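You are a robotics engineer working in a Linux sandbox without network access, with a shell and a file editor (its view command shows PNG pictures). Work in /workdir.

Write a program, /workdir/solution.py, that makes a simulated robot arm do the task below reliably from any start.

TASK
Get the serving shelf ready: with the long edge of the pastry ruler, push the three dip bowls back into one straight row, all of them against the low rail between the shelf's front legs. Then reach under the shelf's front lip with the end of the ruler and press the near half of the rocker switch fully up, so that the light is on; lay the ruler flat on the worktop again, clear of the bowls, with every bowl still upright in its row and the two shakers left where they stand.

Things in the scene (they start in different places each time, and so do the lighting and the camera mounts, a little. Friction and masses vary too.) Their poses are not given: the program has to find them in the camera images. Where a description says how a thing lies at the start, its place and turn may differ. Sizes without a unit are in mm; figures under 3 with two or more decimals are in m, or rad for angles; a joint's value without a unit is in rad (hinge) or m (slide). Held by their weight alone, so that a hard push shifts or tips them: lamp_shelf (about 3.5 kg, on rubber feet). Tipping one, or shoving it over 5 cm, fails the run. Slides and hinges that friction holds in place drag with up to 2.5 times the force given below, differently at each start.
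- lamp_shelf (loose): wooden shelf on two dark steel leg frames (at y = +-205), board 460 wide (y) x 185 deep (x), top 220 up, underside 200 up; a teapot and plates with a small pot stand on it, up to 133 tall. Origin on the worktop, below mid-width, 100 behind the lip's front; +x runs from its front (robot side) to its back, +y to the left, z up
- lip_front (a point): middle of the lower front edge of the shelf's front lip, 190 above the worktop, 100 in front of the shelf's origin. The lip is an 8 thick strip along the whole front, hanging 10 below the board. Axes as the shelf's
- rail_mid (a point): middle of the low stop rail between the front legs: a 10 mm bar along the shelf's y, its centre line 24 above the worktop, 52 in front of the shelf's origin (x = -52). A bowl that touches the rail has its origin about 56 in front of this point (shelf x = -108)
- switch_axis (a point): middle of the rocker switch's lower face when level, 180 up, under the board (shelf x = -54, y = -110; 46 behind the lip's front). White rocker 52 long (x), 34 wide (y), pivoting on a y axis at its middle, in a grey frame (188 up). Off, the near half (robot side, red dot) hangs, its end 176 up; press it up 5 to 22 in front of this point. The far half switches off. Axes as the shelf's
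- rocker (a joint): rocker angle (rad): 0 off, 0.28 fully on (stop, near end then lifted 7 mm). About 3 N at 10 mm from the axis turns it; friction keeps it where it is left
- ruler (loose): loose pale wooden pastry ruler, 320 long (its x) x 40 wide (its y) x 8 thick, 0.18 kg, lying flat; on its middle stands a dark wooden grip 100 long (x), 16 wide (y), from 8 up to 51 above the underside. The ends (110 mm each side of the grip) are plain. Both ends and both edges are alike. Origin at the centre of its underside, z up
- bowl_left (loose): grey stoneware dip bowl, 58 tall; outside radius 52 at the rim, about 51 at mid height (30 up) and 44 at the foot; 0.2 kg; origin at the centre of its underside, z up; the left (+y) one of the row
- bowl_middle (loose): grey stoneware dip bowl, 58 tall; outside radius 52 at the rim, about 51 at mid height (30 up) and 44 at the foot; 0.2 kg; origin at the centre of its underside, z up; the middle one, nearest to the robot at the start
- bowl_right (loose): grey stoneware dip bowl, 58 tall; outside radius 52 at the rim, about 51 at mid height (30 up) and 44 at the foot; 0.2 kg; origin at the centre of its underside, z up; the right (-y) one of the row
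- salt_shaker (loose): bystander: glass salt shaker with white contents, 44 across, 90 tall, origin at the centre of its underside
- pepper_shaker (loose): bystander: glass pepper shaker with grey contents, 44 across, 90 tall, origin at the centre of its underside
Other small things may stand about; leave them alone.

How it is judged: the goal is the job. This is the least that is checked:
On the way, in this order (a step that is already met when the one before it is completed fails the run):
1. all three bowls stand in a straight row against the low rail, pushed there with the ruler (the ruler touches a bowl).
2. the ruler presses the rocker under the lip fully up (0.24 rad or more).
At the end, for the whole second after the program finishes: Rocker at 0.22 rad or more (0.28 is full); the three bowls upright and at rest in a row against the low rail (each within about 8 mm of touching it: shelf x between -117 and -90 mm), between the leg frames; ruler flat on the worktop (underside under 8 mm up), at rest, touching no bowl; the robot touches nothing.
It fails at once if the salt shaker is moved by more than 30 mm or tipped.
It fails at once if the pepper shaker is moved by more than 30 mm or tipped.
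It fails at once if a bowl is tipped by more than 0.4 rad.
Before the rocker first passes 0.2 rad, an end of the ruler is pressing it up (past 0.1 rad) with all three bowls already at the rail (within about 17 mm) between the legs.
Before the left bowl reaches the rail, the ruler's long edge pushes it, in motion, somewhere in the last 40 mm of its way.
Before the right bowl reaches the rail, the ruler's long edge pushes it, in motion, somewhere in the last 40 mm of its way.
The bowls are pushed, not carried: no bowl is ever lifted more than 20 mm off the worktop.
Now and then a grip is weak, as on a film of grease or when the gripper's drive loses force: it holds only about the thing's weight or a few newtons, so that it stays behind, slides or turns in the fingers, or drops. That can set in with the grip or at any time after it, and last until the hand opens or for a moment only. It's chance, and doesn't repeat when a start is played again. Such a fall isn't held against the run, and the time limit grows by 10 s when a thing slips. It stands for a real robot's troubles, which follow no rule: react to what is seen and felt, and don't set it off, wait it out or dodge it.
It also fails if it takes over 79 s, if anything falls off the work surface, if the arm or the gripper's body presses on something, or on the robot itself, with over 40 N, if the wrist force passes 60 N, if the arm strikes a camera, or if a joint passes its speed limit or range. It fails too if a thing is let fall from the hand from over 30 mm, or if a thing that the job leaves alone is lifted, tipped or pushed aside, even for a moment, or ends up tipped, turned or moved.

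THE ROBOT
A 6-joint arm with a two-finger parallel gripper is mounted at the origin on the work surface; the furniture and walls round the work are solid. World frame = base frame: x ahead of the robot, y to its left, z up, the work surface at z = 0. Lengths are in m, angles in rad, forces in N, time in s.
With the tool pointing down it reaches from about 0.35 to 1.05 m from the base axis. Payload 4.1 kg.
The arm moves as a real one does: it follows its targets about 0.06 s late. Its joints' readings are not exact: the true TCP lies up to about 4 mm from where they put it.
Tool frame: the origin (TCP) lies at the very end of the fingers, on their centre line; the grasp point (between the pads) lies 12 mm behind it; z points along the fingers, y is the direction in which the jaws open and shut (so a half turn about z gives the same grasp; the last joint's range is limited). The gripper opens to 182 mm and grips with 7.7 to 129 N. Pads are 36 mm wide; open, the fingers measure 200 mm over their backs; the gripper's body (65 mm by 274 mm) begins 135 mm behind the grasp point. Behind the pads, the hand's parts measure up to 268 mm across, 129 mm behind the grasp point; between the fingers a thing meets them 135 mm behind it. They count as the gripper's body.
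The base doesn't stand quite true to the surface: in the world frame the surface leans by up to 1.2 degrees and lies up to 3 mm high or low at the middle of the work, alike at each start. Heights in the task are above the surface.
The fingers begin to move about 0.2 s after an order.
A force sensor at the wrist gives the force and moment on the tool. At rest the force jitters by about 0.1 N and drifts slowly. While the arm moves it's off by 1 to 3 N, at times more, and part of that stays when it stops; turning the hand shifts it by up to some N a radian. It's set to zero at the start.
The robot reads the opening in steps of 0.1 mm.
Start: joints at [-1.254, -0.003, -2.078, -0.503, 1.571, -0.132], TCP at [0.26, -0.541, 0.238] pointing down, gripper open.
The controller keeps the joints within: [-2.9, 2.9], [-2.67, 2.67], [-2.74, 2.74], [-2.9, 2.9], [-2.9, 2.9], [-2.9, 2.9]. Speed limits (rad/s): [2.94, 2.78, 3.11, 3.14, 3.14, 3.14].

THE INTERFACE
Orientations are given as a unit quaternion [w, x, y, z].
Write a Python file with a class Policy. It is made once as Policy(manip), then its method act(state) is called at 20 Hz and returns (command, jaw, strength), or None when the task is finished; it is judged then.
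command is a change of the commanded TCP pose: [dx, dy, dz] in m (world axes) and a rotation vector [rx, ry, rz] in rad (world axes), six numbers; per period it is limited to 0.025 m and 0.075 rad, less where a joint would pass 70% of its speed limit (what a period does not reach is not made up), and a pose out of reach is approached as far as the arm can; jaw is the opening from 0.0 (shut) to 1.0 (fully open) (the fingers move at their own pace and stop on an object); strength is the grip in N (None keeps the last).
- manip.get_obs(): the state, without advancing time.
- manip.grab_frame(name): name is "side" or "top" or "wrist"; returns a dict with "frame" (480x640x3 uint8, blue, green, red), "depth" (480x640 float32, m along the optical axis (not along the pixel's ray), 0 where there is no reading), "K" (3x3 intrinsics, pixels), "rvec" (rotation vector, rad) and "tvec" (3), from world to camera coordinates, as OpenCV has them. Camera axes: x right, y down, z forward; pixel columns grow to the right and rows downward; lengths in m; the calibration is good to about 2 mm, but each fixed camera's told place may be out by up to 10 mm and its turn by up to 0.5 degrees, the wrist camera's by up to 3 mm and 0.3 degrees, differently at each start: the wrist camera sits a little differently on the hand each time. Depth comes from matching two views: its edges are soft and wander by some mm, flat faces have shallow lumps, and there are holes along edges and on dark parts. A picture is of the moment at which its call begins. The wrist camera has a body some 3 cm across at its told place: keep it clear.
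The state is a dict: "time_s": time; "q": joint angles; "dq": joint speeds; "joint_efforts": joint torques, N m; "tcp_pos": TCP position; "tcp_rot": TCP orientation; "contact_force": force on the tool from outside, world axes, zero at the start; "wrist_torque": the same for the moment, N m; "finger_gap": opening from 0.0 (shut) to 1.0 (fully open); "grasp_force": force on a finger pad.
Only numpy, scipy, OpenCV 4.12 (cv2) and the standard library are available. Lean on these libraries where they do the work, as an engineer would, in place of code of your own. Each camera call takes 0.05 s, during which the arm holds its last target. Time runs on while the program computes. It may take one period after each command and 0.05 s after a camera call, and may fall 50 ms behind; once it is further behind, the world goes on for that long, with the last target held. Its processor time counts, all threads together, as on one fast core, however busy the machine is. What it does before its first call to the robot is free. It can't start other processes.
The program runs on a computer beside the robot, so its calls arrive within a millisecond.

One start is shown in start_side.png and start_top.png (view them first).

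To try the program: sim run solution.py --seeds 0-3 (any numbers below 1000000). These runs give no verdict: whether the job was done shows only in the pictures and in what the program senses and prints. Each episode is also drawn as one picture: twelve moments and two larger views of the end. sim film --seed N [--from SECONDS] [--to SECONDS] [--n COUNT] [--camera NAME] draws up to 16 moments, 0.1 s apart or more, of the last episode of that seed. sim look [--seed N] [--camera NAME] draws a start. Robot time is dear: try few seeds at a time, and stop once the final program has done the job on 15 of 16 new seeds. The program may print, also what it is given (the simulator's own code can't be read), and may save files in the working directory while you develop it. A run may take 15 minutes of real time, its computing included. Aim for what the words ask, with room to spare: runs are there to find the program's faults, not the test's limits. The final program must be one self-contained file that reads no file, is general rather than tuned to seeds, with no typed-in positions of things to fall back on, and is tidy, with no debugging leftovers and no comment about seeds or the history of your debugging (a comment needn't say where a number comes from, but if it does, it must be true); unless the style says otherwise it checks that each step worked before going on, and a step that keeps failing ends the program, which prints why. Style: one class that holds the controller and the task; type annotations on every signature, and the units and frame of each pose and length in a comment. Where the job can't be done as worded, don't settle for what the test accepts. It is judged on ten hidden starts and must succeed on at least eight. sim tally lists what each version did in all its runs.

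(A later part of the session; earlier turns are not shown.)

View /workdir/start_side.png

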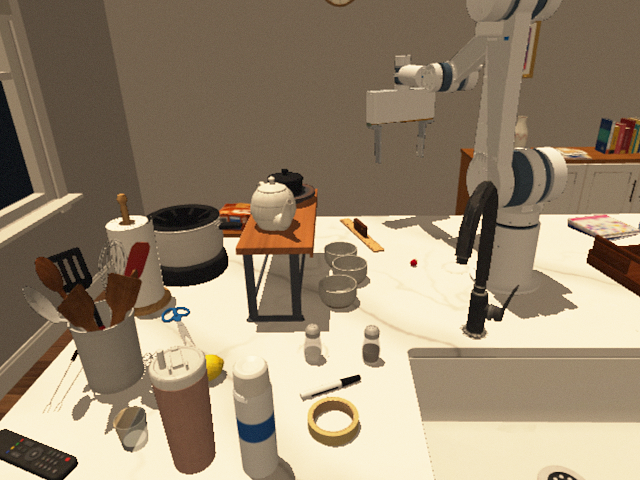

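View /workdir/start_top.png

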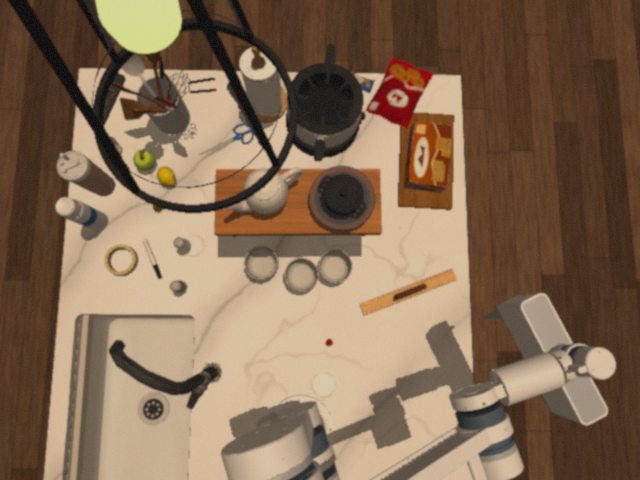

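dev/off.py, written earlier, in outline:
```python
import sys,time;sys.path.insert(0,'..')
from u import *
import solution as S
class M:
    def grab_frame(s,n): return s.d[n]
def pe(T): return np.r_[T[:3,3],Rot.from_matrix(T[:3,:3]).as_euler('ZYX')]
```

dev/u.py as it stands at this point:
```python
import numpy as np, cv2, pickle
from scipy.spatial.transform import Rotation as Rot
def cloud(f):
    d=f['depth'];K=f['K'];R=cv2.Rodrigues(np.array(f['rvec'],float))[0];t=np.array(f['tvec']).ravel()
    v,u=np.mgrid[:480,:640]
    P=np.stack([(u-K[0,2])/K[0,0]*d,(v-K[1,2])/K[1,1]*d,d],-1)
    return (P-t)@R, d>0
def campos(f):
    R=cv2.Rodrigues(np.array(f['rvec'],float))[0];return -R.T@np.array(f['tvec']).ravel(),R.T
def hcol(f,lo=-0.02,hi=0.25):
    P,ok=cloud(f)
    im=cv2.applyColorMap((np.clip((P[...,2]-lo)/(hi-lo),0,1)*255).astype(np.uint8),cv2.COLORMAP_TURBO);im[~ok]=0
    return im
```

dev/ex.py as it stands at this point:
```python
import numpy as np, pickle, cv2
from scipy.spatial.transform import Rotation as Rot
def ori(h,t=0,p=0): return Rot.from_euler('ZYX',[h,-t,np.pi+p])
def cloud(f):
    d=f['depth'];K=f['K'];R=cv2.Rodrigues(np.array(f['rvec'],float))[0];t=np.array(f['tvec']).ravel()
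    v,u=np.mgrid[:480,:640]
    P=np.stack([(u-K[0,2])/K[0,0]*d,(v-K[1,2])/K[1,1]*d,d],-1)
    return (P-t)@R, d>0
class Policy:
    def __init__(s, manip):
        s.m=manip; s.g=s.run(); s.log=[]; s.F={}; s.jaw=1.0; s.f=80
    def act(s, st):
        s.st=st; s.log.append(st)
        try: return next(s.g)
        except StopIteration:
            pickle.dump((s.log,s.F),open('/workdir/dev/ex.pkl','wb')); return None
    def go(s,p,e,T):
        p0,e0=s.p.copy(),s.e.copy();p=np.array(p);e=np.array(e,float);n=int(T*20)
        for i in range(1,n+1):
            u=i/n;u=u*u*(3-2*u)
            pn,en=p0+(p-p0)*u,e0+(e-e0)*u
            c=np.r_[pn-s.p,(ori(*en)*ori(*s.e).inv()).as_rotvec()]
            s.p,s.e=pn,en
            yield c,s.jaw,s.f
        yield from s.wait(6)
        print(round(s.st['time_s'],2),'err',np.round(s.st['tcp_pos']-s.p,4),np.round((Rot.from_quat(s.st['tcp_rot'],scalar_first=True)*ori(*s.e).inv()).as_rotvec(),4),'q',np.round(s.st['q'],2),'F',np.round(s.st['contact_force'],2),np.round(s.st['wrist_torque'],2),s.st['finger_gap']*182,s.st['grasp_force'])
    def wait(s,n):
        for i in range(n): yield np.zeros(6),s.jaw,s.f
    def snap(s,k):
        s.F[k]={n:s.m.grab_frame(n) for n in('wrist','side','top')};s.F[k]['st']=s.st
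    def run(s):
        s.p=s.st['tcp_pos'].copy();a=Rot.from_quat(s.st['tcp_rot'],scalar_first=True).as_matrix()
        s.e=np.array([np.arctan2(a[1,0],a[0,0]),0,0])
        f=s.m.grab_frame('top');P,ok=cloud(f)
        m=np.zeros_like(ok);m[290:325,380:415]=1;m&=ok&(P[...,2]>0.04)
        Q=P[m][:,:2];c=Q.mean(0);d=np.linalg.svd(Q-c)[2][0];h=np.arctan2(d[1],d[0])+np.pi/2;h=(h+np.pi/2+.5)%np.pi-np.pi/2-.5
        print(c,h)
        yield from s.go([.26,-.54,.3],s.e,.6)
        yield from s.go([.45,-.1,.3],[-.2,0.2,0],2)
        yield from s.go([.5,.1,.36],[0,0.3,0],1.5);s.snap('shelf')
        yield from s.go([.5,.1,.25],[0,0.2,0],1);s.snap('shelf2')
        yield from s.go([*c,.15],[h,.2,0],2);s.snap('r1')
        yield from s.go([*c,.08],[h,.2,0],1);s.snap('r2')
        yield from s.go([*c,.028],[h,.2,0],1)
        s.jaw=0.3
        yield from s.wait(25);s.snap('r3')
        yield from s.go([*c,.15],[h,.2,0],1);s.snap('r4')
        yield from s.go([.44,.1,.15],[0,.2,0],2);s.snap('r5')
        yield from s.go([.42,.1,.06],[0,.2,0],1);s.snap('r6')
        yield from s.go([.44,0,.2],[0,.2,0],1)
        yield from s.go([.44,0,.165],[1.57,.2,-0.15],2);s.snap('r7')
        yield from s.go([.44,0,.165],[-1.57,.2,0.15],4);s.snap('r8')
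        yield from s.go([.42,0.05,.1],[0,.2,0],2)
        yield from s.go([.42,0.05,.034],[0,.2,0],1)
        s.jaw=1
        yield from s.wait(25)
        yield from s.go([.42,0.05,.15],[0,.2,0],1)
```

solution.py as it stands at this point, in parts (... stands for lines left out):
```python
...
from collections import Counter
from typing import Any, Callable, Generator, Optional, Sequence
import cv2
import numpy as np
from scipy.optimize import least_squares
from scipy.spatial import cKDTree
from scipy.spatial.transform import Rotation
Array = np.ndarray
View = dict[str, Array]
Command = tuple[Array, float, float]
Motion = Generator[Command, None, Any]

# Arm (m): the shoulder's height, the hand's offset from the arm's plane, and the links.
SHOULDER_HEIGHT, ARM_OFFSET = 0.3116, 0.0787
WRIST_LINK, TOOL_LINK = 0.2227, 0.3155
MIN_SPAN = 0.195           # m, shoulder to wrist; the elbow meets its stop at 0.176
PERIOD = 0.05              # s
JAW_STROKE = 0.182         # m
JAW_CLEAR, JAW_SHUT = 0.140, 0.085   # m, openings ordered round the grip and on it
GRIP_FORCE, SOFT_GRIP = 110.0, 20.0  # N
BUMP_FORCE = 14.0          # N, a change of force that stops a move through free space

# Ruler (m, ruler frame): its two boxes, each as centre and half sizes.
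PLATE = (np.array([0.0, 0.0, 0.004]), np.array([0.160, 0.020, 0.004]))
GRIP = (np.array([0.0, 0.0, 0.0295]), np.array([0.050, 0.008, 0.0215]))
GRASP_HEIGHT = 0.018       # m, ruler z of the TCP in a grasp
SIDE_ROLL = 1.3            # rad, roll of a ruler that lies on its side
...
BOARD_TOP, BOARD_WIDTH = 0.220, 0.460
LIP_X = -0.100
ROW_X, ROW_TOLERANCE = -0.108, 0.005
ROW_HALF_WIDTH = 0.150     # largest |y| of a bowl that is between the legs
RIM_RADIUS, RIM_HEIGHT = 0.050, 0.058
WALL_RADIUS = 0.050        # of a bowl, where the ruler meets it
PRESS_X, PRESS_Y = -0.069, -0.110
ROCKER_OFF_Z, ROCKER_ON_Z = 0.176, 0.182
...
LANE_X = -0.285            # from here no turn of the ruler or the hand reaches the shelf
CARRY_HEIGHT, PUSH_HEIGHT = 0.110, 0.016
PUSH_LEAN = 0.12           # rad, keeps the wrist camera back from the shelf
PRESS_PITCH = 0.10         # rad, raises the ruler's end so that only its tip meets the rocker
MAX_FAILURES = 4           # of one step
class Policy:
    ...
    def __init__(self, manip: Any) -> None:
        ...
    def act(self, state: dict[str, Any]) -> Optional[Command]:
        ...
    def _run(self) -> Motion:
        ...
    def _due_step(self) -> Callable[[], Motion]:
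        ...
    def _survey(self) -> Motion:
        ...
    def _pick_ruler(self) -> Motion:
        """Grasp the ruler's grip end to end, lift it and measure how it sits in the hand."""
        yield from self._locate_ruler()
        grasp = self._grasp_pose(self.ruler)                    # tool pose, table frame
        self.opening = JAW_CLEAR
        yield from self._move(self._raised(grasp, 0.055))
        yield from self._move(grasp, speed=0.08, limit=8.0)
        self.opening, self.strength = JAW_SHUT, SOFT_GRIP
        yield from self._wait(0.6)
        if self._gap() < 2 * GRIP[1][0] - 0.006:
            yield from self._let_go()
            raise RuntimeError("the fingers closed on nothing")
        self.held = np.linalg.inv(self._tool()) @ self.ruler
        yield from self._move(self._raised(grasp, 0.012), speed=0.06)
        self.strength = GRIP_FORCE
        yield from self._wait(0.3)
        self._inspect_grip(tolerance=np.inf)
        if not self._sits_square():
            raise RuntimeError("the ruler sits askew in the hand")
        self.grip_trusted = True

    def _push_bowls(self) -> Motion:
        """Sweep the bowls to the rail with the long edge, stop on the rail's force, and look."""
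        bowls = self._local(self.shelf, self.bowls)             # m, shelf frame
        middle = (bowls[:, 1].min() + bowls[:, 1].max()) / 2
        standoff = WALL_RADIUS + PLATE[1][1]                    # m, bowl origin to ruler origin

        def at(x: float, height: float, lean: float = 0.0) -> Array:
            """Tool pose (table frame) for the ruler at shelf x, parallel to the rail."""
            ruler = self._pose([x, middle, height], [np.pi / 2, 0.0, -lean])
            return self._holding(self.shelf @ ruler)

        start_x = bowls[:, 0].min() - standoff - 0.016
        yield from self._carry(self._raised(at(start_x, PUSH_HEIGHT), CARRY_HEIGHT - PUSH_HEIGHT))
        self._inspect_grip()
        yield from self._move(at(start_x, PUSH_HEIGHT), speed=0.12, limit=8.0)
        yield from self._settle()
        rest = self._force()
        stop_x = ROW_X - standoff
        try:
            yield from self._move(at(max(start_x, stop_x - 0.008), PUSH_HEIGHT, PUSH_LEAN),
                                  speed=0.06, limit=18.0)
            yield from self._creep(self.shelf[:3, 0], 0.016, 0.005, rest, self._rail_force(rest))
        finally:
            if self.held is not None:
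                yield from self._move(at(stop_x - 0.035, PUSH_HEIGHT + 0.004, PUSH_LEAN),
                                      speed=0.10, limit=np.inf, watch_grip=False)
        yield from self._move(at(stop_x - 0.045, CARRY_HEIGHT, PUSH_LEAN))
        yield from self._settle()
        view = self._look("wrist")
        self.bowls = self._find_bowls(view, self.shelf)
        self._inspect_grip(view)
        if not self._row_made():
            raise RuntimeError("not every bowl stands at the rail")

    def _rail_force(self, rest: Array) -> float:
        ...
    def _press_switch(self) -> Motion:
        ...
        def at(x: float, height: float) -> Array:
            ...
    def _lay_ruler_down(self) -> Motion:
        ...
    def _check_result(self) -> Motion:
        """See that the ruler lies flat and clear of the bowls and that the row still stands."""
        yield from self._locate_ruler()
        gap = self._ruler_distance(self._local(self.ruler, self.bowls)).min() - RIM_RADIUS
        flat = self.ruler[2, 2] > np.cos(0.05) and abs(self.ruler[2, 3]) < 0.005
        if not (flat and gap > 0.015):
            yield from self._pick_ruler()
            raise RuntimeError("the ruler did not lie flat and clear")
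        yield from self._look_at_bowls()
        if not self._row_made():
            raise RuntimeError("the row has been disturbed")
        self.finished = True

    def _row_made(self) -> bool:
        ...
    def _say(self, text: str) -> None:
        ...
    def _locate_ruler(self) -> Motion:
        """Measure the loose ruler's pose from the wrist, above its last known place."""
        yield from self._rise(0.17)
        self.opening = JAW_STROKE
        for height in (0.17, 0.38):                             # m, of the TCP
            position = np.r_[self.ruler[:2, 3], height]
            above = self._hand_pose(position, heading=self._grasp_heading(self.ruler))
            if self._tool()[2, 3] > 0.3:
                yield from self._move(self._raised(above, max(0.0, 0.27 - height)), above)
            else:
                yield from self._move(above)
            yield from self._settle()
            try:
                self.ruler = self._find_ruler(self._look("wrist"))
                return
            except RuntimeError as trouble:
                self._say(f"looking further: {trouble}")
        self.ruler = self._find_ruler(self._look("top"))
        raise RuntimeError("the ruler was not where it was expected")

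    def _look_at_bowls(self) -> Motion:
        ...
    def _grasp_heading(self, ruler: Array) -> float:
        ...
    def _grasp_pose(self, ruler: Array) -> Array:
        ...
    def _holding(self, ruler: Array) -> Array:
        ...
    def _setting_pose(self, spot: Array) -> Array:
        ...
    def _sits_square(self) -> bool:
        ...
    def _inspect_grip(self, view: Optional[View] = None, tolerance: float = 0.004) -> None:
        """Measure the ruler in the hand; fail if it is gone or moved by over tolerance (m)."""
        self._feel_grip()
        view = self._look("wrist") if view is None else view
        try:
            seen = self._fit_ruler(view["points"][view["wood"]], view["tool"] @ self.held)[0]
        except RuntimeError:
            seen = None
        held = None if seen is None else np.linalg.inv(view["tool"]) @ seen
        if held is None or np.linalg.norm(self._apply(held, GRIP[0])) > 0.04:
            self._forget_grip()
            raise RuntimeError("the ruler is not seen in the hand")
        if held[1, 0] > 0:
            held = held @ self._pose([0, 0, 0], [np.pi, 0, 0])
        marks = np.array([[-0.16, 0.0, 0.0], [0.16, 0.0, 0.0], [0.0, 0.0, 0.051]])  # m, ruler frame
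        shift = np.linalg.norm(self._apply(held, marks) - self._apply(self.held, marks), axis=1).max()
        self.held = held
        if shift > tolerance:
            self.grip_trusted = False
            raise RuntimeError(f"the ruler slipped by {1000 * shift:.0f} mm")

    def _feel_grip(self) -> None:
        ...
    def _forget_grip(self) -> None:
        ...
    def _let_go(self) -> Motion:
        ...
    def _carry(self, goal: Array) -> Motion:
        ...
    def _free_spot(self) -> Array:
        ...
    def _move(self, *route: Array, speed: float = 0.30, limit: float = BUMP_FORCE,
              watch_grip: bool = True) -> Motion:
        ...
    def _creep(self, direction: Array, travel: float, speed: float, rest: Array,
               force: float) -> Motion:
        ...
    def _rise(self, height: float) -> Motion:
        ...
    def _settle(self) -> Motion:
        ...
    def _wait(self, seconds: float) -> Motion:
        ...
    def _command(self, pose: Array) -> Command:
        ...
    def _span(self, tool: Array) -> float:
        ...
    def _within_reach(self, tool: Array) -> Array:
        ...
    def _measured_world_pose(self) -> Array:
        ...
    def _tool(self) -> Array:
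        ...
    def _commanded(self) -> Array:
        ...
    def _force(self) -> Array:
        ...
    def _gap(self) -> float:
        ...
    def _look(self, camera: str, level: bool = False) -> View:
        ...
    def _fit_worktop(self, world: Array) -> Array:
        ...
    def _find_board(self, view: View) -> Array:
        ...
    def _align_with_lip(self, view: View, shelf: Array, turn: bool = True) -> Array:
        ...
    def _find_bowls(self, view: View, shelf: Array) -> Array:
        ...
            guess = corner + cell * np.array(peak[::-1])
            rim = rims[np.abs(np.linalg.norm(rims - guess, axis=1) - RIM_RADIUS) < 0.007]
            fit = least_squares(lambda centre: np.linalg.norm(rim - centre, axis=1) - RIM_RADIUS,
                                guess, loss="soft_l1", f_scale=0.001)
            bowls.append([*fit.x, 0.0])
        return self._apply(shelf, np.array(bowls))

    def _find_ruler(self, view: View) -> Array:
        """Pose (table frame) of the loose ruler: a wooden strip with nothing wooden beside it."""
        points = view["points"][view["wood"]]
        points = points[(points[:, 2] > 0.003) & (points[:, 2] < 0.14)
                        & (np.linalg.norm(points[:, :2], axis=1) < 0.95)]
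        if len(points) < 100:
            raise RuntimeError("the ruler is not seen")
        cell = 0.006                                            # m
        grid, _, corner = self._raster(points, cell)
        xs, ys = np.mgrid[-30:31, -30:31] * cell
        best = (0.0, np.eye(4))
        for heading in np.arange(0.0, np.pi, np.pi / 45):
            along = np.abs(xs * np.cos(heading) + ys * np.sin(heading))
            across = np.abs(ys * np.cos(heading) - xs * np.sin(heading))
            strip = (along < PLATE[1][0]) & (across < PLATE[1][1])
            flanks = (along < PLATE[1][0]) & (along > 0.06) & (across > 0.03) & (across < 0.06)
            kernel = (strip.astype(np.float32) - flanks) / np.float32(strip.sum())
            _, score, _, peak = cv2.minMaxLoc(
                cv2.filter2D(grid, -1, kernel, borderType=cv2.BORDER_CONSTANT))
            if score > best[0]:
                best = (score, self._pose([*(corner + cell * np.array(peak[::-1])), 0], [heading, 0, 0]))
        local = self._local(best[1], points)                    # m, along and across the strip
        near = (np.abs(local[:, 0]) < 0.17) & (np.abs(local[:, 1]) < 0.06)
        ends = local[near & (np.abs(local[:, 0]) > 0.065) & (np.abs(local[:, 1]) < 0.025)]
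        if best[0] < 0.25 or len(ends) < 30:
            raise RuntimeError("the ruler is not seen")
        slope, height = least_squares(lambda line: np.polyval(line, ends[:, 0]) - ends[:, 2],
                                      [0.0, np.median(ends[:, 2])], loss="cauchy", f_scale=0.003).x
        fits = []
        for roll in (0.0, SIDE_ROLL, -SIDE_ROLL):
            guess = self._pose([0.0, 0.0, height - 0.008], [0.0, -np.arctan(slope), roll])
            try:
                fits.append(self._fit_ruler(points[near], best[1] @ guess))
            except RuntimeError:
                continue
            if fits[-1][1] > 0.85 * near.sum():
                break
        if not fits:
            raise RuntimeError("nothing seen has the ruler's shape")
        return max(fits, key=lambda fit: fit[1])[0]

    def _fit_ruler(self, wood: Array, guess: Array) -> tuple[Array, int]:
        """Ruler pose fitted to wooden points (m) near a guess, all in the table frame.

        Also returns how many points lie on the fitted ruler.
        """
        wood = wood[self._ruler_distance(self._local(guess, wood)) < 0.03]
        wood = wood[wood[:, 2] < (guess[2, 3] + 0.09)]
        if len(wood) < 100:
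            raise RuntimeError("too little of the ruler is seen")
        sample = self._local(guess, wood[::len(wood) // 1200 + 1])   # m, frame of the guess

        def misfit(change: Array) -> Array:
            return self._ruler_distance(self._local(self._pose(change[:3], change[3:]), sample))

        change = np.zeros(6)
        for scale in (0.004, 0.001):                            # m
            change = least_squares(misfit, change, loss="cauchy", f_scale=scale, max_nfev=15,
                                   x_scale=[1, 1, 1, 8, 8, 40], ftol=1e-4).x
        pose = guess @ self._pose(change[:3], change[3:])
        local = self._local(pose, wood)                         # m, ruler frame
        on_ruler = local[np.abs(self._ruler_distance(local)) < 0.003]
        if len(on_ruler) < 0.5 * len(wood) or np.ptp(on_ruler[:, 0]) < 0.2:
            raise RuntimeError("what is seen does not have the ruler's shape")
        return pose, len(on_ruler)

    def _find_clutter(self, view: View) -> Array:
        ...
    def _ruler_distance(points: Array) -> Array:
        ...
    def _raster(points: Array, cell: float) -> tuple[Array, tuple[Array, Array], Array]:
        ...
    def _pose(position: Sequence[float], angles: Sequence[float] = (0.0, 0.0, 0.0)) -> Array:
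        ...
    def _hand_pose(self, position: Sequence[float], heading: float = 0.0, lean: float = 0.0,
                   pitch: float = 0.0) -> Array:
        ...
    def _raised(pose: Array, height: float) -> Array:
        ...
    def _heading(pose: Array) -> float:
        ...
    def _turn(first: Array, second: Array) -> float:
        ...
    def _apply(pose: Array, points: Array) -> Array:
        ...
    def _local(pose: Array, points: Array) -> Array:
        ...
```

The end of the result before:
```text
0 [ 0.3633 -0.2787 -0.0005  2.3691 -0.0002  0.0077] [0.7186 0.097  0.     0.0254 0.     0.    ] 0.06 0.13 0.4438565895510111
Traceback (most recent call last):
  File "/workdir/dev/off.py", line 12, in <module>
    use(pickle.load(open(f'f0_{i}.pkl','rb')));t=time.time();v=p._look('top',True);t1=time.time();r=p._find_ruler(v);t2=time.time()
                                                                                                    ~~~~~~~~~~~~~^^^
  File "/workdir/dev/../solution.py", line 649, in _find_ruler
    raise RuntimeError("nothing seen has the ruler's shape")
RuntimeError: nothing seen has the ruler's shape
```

```bash
cd /workdir/dev; cat > o2.py <<'E'
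from off import *
ims=[]
for i in range(6):
    use(pickle.load(open(f'f0_{i}.pkl','rb')));v=p._look('top',True)
    P=v['points'][v['wood']];P=P[(P[:,2]>0.003)&(P[:,2]<.14)]
    im=np.zeros((500,640,3),np.uint8)
    px=lambda q:(int(320-q[1]*500),int(500-q[0]*500))
    for q in P: cv2.circle(im,px(q),0,(255,255,255) if q[2]<.015 else (0,160,255))
    o=p._fit_ruler
    def f(w,g):
        cv2.line(im,px(p._apply(g,np.array([-.16,0,0]))),px(p._apply(g,np.array([.16,0,0]))),(0,255,0));
        try:r=o(w,g);print(i,pe(g),pe(r[0]),r[1],len(w));return r
        except RuntimeError as e:print(i,pe(g),e);raise
    p._fit_ruler=f
    try:p._find_ruler(v)
    except RuntimeError:pass
    p._fit_ruler=o;ims.append(im)
cv2.imwrite('a.png',np.vstack([np.hstack(ims[:3]),np.hstack(ims[3:])]))
E
python3 o2.py
```

View /workdir/dev/a.png

```text
0 [ 0.3597 -0.2759 -0.0004  2.3736  0.0018  0.    ] [ 0.3633 -0.2787 -0.0005  2.3691 -0.0002  0.0077] 1056 1225
1 [ 0.7382 -0.3496  0.0052  0.1396 -0.0434  0.    ] what is seen does not have the ruler's shape
1 [ 0.7382 -0.3496  0.0052  0.1396 -0.0434  1.3   ] what is seen does not have the ruler's shape
1 [ 0.7382 -0.3496  0.0052  0.1396 -0.0434 -1.3   ] what is seen does not have the ruler's shape
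2 [ 0.5248 -0.331  -0.0015  1.6057 -0.005   0.    ] [ 0.5265 -0.3325 -0.0015  1.569  -0.0042  0.0144] 980 1129
3 [ 0.5814 -0.3477 -0.0003  2.3038 -0.002   0.    ] [ 0.5982 -0.3628  0.0016  2.332   0.0012 -0.2366] 819 1230
3 [ 0.5814 -0.3477 -0.0003  2.3038 -0.002   1.3   ] [ 0.5967 -0.3654  0.0056  2.3359  0.0086 -0.0028] 839 1230
3 [ 0.5814 -0.3477 -0.0003  2.3038 -0.002  -1.3   ] [ 0.5971 -0.3644  0.0046  2.3193  0.0306 -0.1583] 826 1230
4 [ 0.5317 -0.3575 -0.0004  2.9322 -0.0037  0.    ] [ 0.5366 -0.3607 -0.0005  2.9704 -0.0118  0.0112] 922 1178
4 [ 0.5317 -0.3575 -0.0004  2.9322 -0.0037  1.3   ] [ 0.5366 -0.3609 -0.0005  2.9677 -0.0123  0.0167] 919 1178
4 [ 0.5317 -0.3575 -0.0004  2.9322 -0.0037 -1.3   ] [ 0.5373 -0.3606  0.0034  2.971   0.0275 -0.0089] 918 1178
5 [ 0.7386 -0.4242  0.0423  0.     -0.3621  0.    ] what is seen does not have the ruler's shape
5 [ 0.7386 -0.4242  0.0423  0.     -0.3621  1.3   ] what is seen does not have the ruler's shape
5 [ 0.7386 -0.4242  0.0423  0.     -0.3621 -1.3   ] what is seen does not have the ruler's shape
```

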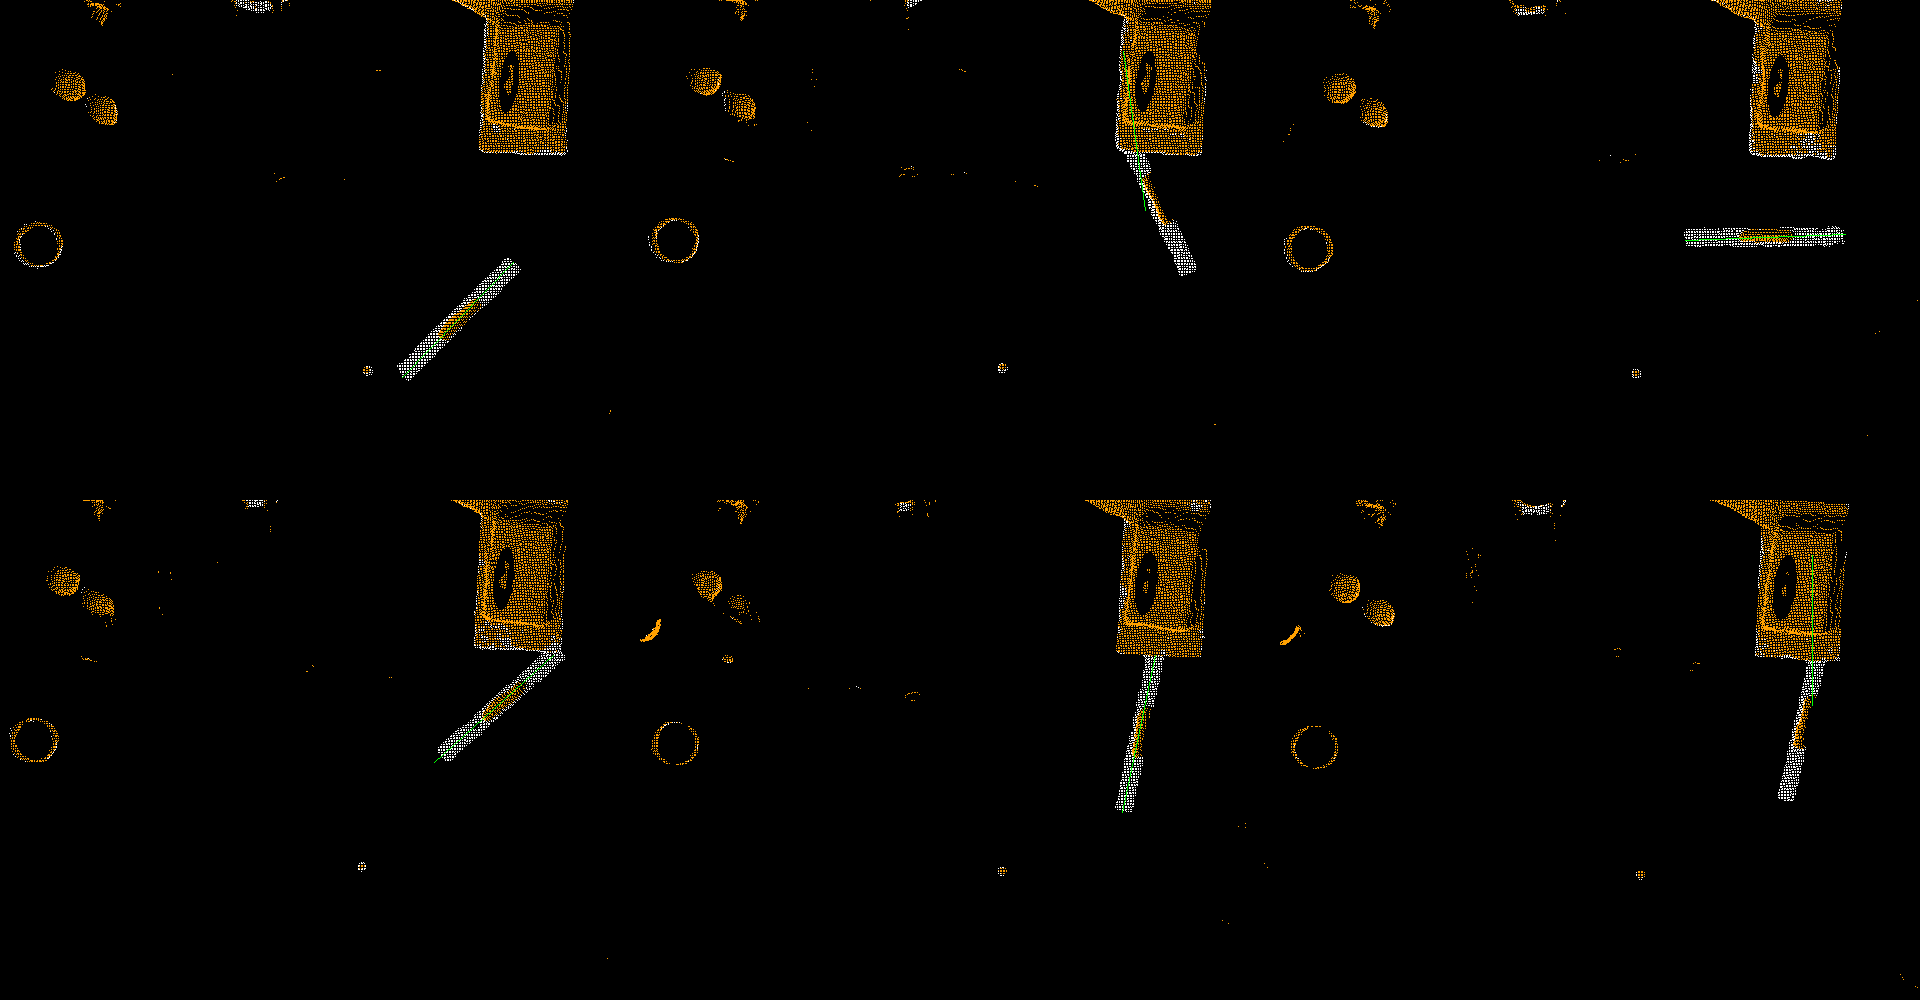

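```bash
cd /workdir/dev; python3 - <<'E'
s=open('ex.py').read()
s=s[:s.index("        f=s.m.grab_frame('top')")]+'''
        yield from s.go([.35,-.45,.3],s.e,1)
        yield from s.go([.60,-.38,.17],[0,0.3,0],1.5);s.snap('a')
        yield from s.go([.63,-.39,.14],[0,0.7,0],1.5);s.snap('b')
        yield from s.go([.57,-.38,.17],[-1.2,0,0],2);s.snap('c')
'''
open('ex2.py','w').write(s.replace('ex.pkl','ex2.pkl'))
E
cd ..; sim run dev/ex2.py --seeds 0; cd dev; python3 - <<'E'
from u import *
L,F=pickle.load(open('ex2.pkl','rb'))
cv2.imwrite('a.png',np.vstack([np.hstack([F[x]['wrist']['frame'] for x in 'abc']),np.hstack([hcol(F[x]['wrist'],0,.06) for x in 'abc'])]))
E
```

View /workdir/dev/a.png

```text
seed 0: ran (8.95 s)
  peaks (forces smoothed over 0.04 s; joint_speed as a share of its limit): {'wrist_N': 2.32, 'joint_speed': 0.35}
  printed:
    1.3 err [0.0013 0.0004 0.0013] [-0.0008 -0.0005  0.0023] q [-1.05 -0.14 -2.04 -0.33  1.57  0.07] F [-0.04 -0.09 -0.14] [-0.  0. -0.] 182.01198945981557 0.0
    3.1 err [-0.0009 -0.0005 -0.    ] [ 0.0006  0.0021 -0.0016] q [-0.77  0.29 -2.13 -1.06  1.78 -0.74] F [-1.04 -0.07 -0.38] [0.   0.6  0.01] 182.01198945981557 0.0
    5.05 err [0.0011 0.0002 0.0006] [-0.0009 -0.0002  0.0024] q [-0.88  0.59 -2.25 -1.76  2.09 -0.74] F [-1.24 -0.61 -0.75] [-0.01  1.23 -0.  ] 182.01198945981557 0.0
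    7.5 err [-0.0004  0.0001 -0.0003] [0.     0.001  0.0003] q [-0.7   0.27 -1.95 -0.65  1.57  0.5 ] F [ 0.15 -0.1  -0.14] [ 0.01 -0.   -0.01] 182.01198945981557 0.0
seed 0 drawn, picture: /workdir/pics/film_9_0.png
1 run
```

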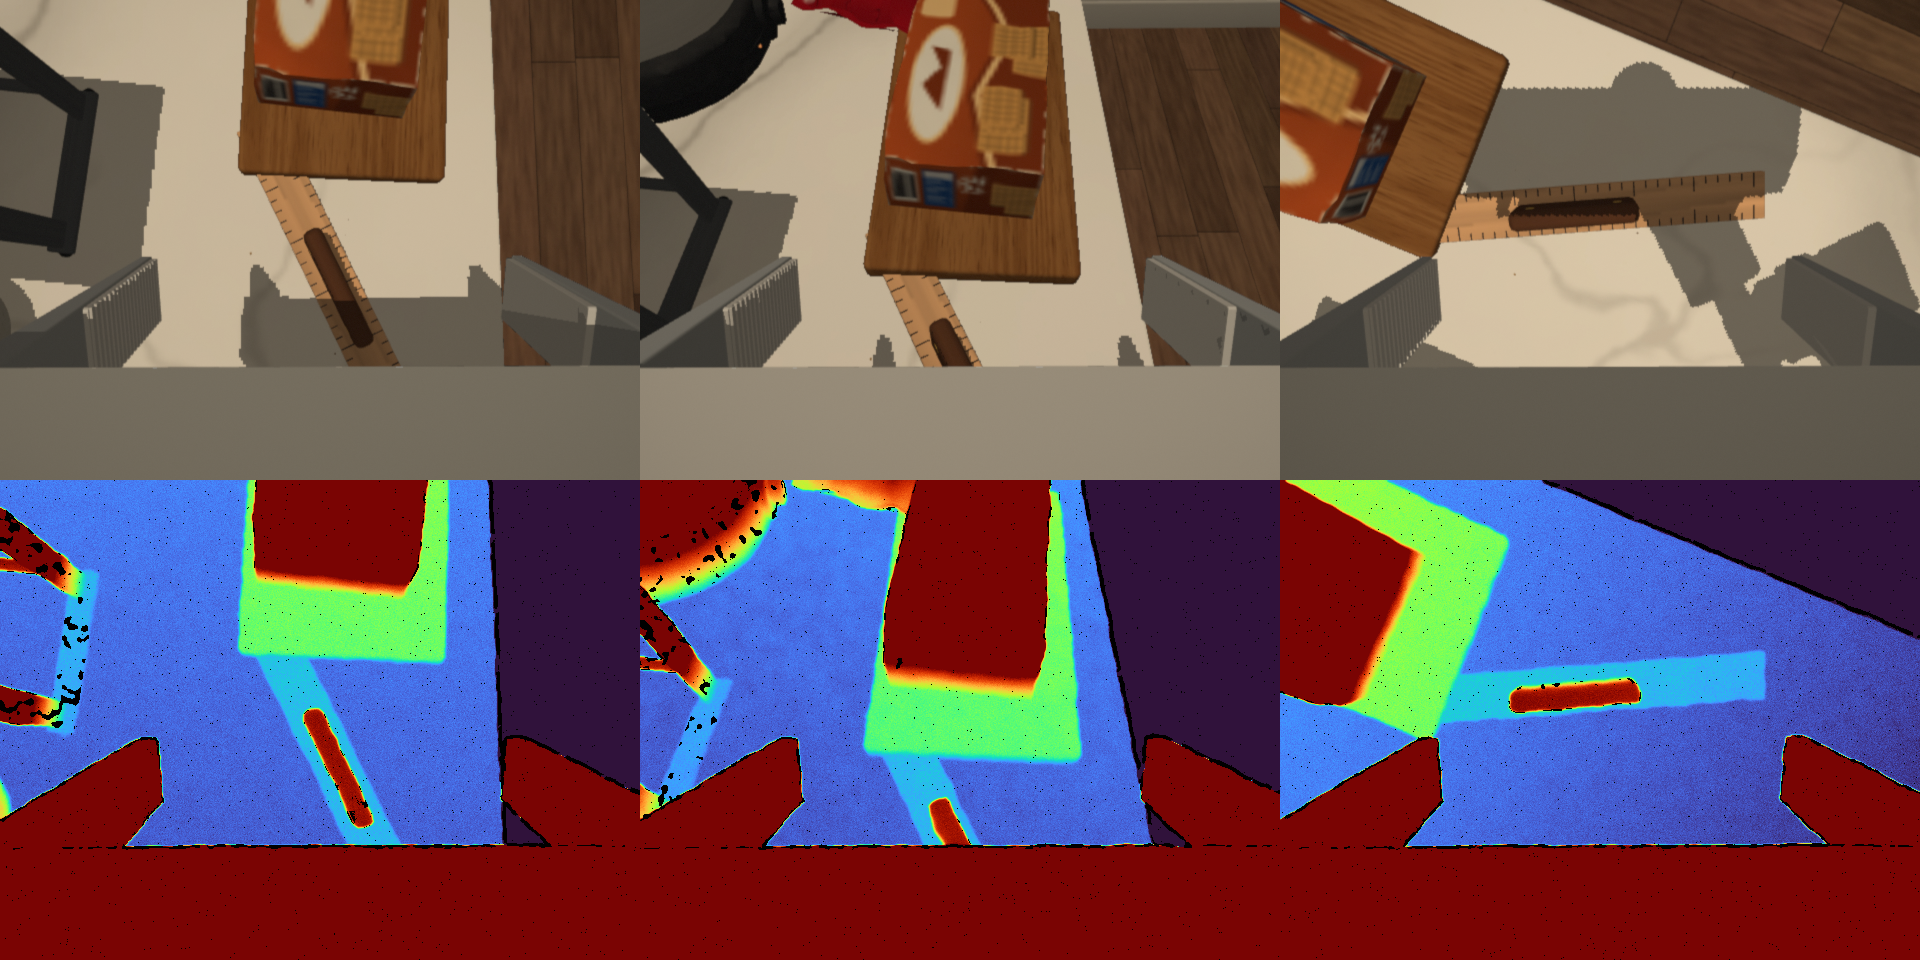

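```bash
cd /workdir; python3 - <<'E'
s=open('solution.py').read()
a=s.index("    def _find_ruler(");b=s.index("    def _fit_ruler(")
s=s[:a]+'''    def _find_ruler(self, view: View) -> Array:
        """Pose (table frame) of the loose ruler, however it lies."""
        points = view["points"][view["wood"]]
        points = points[(points[:, 2] > 0.003) & (points[:, 2] < 0.14)
                        & (np.linalg.norm(points[:, :2], axis=1) < 0.95)]
        strip, local = self._find_strip(points)
        ends = local[(np.abs(local[:, 0]) > 0.085) & (np.abs(local[:, 1]) < 0.025)]
        if len(ends) < 30:
            raise RuntimeError("the ruler's ends are not seen")
        line = least_squares(lambda line: np.polyval(line, ends[:, 0]) - ends[:, 2],
                             [0.0, np.median(ends[:, 2])], loss="cauchy", f_scale=0.003).x
        off_axis = np.hypot(local[:, 1], local[:, 2] - np.polyval(line, local[:, 0]))
        grip = local[(off_axis > 0.03) & (np.abs(local[:, 0]) < 0.11)]
        middle = np.median(grip[:, 0]) if len(grip) > 20 else 0.0
        origin = [middle, 0.0, np.polyval(line, middle) - 2 * PLATE[1][2]]  # m, strip frame
        fits = []
        for roll in (0.0, SIDE_ROLL, -SIDE_ROLL):
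            guess = strip @ self._pose(origin, [0.0, -np.arctan(line[0]), roll])
            fits.append(self._fit_ruler(self._apply(strip, local), guess))
            if fits[-1][1] > 0.8:
                break
        pose, share = max(fits, key=lambda fit: fit[1])
        if share < 0.55:
            raise RuntimeError("nothing seen has the ruler's shape")
        return pose

    def _find_strip(self, points: Array) -> tuple[Array, Array]:
        """Pose (table frame) of the ruler-sized strip among points (m, table frame), seen in plan.

        Also returns the points round it (m, in its own frame).
        """
        if len(points) < 100:
            raise RuntimeError("the ruler is not seen")
        cell = 0.006                                            # m
        grid, cells, corner = self._raster(points, cell)
        wide = cv2.morphologyEx(grid, cv2.MORPH_CLOSE, np.ones((7, 7)))
        wide = cv2.morphologyEx(wide, cv2.MORPH_OPEN, np.ones((13, 13)))
        wide = cv2.dilate(wide, np.ones((5, 5)))
        grid[wide > 0] = 0.0
        xs, ys = np.mgrid[-30:31, -30:31] * cell
        best_score, strip = 0.0, np.eye(4)
        for heading in np.arange(0.0, np.pi, np.pi / 45):
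            along = np.abs(xs * np.cos(heading) + ys * np.sin(heading))
            across = np.abs(ys * np.cos(heading) - xs * np.sin(heading))
            inside = (along < PLATE[1][0]) & (across < PLATE[1][1])
            flanks = (along < PLATE[1][0]) & (along > 0.06) & (across > 0.03) & (across < 0.06)
            kernel = (inside.astype(np.float32) - flanks) / np.float32(inside.sum())
            _, score, _, peak = cv2.minMaxLoc(
                cv2.filter2D(grid, -1, kernel, borderType=cv2.BORDER_CONSTANT))
            if score > best_score:
                centre = corner + cell * np.array(peak[::-1])
                best_score, strip = score, self._pose([*centre, 0.0], [heading, 0.0, 0.0])
        if best_score < 0.25:
            raise RuntimeError("the ruler is not seen")
        local = self._local(strip, points[wide[cells] == 0])
        return strip, local[(np.abs(local[:, 0]) < 0.2) & (np.abs(local[:, 1]) < 0.06)]

'''+s[b:]
s=s.replace('''tuple[Array, int]:
        """Ruler pose fitted to wooden points (m) near a guess, all in the table frame.

        Also returns how many points lie on the fitted ruler.
        """
        wood = wood[self._ruler_distance(self._local(guess, wood)) < 0.03]
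        wood = wood[wood[:, 2] < (guess[2, 3] + 0.09)]
        if len(wood) < 100:
            raise RuntimeError("too little of the ruler is seen")
''','''tuple[Array, float]:
        """Ruler pose fitted to wooden points (m) from a guess, all in the table frame.

        Also returns the share of the points that lie on it, 0 if they do not span enough of it.
        """
        if len(wood) < 100:
            return guess, 0.0
''')
s=s.replace('''        if len(on_ruler) < 0.5 * len(wood) or np.ptp(on_ruler[:, 0]) < 0.2:
            raise RuntimeError("what is seen does not have the ruler's shape")
        return pose, len(on_ruler)
''','''        if len(on_ruler) == 0 or np.ptp(on_ruler[:, 0]) < 0.2:
            return pose, 0.0
        return pose, len(on_ruler) / len(wood)

    def _draw_out_distance(self, view: View, ruler: Array) -> float:
        """Shift (m, along ruler x) that frees the ruler's ends from anything lying over them."""
        local = self._local(ruler, view["points"])              # m, ruler frame
        over = local[(local[:, 2] > 0.016) & (local[:, 2] < 0.06) & (np.abs(local[:, 1]) < 0.028)]
        for side in (1.0, -1.0):
            along = side * over[:, 0]
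            along = np.sort(along[(along > GRIP[1][0] + 0.012) & (along < PLATE[1][0] + 0.012)])
            if len(along) > 20:
                return float(side * (along[5] - PLATE[1][0] - 0.02))
        return 0.0
''')
s=s.replace('''        try:
            seen = self._fit_ruler(view["points"][view["wood"]], view["tool"] @ self.held)[0]
        except RuntimeError:
            seen = None
        held = None if seen is None else np.linalg.inv(view["tool"]) @ seen
        if held is None or np.linalg.norm(self._apply(held, GRIP[0])) > 0.04:
''','''        expected, wood = view["tool"] @ self.held, view["points"][view["wood"]]
        local = self._local(expected, wood)                     # m, ruler frame
        on_shelf = (self._local(self.shelf, wood)[:, 0] > LIP_X - 0.005) & (wood[:, 2] > 0.18)
        seen, share = self._fit_ruler(wood[(self._ruler_distance(local) < 0.03) & ~on_shelf], expected)
        held = np.linalg.inv(view["tool"]) @ seen
        if share < 0.5 or np.linalg.norm(self._apply(held, GRIP[0])) > 0.04:
''')
s=s.replace('''        if held[1, 0] > 0:
            held = held @ self._pose([0, 0, 0], [np.pi, 0, 0])
''','')
s=s.replace('''        yield from self._locate_ruler()
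        grasp = self._grasp_pose(self.ruler)                    # tool pose, table frame
''','''        view = yield from self._locate_ruler()
        grasp = self._grasp_pose(self.ruler)                    # tool pose, table frame
        if self.ruler[:3, 0] @ grasp[:3, 1] > 0:
            self.ruler = self.ruler @ self._pose([0, 0, 0], [np.pi, 0, 0])
        flat = self.ruler[2, 2] > np.cos(0.05)
        shift = self._draw_out_distance(view, self.ruler) if flat else 0.0
''')
s=s.replace('''        yield from self._move(self._raised(grasp, 0.012), speed=0.06)
''','''        if shift:
            grasp = self._raised(grasp, 0.001)
            yield from self._move(grasp)
            grasp[:3, 3] += shift * self.ruler[:3, 0]
            yield from self._move(grasp, speed=0.07, limit=8.0)
        yield from self._move(self._raised(grasp, 0.012), speed=0.06)
''')
s=s.replace('''                self.ruler = self._find_ruler(self._look("wrist"))
                return
''','''                view = self._look("wrist")
                self.ruler = self._find_ruler(view)
                return view
''').replace("above its last known place.\"\"\"","above its last place; returns the view.\"\"\"")
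s=s.replace("0.140, 0.085","0.124, 0.085")
open('solution.py','w').write(s)
E
cd dev; cat >> off.py <<'E'
  L,F=pickle.load(open('ex2.pkl','rb'))
  use(F['a']);p._look('wrist',True)
  for k in 'ac':
    use(F[k]);v=p._look('wrist');r=p._find_ruler(v);print(pe(r),p._draw_out_distance(v,r))
  use(F['b']);P=p._look('wrist')['points'];P=P[(P[:,1]>-.45)&(P[:,1]<-.40)]
  for x in np.arange(.67,.74,.004):
    z=P[abs(P[:,0]-x)<.002][:,2];print(round(x,3),len(z),np.percentile(z,[0,50,100]) if len(z) else '')
E
sed -i 's/^  p.held=np/  p.shelf=sh;r=r@p._pose([0,0,0],[np.pi,0,0]) if r[:3,0]@p._tool()[:3,1]>0 else r\n  p.held=np/' off.py; python3 off.py
```

```text
0 [ 0.3627 -0.2792 -0.0005  2.3467 -0.      0.0063] [0.7186 0.097  0.     0.0254 0.     0.    ] 0.08 0.13 0.4438565895510111
1 [ 0.6004 -0.3918 -0.0014  0.4545  0.0112  0.0316] [ 0.7215  0.0431  0.     -0.1154  0.      0.    ] 0.05 0.12 0.44387745172851395
2 [ 0.5262 -0.3323 -0.0014  1.5982 -0.0043  0.0222] [0.739  0.022  0.     0.1086 0.     0.    ] 0.04 0.13 0.44386083011669586
3 [ 0.5973 -0.3638 -0.0015  2.2871 -0.0056  0.0001] [ 0.7307  0.0552  0.     -0.0995  0.      0.    ] 0.04 0.19 0.44386849506601456
4 [ 0.5365 -0.3607 -0.0007  2.969  -0.0155  0.0114] [ 0.685   0.1472  0.     -0.0567  0.      0.    ] 0.04 0.11 0.44386203195736057
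5 [ 0.5556 -0.4065 -0.0011  2.8811 -0.0007 -0.033 ] [ 0.7602  0.0039  0.     -0.1254  0.      0.    ] 0.04 0.12 0.44386512795773686
[0.7204 0.1098 0.     0.0118 0.     0.    ] [0.723  0.1109 0.     0.0233 0.     0.    ]
shelf [-0.1714  0.1179 -0.2005 -0.0072 -0.1607 -0.1178] 0.014666318893432617
shelf2 [-0.1998 -0.0079 -0.171   0.1166 -0.1597 -0.1183] 0.013662576675415039
r5 [-0.1717  0.1162 -0.1603 -0.119  -0.2003 -0.0088] 0.014186620712280273
r1 [ 0.3636 -0.2667  0.0019  2.3506  0.0039  0.0025] 0.07130980491638184
r2 [ 0.3648 -0.2678  0.0015  2.3494  0.0036  0.0002] 0.069122314453125
r3 [ 0.3667 -0.27    0.0013  2.3512  0.0039  0.0023] 0.07211780548095703
grasp [ 0.3667 -0.2699  0.0193  0.7804  0.0023  3.1377]
r3 [ 0.003   0.0016  0.0227 -1.5519 -0.0139 -2.9465] 0.028434038162231445 False 0.22226454096255588 0.22223498823409302
r4 [ 0.0029  0.0024  0.0227 -1.552  -0.0139 -2.9432] 0.024640560150146484 False 0.26890992895986615 0.26891347955030703
r5 [ 0.0029  0.0031  0.0227 -1.5531 -0.0136 -2.9437] 0.029231786727905273 False 0.19922448822304756 0.1992130229947589
r6 [ 0.003   0.0013  0.0227 -1.5517 -0.0139 -2.9425] 0.03668212890625 False 0.17667455189720319 0.17663717664398526
r7 [ 0.0029  0.0003  0.0227 -1.5527 -0.0139 -2.9445] 0.0424501895904541 False 0.2398096608816685 0.2398092718912093
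r8 [ 0.0028  0.0037  0.0227 -1.5528 -0.0138 -2.9435] 0.036177635192871094 False 0.23432422209254847 0.234318309607703
[0.4    0.     0.03   0.     0.07   3.1416]
[ 0.4     0.      0.03    1.57    0.     -3.0716]
[ 0.4     0.      0.03   -1.57    0.      3.0716]
Traceback (most recent call last):
  File "/workdir/dev/off.py", line 31, in <module>
    use(F[k]);v=p._look('wrist');r=p._find_ruler(v);print(pe(r),p._draw_out_distance(v,r))
                                   ~~~~~~~~~~~~~^^^
  File "/workdir/dev/../solution.py", line 642, in _find_ruler
    raise RuntimeError("nothing seen has the ruler's shape")
RuntimeError: nothing seen has the ruler's shape
```

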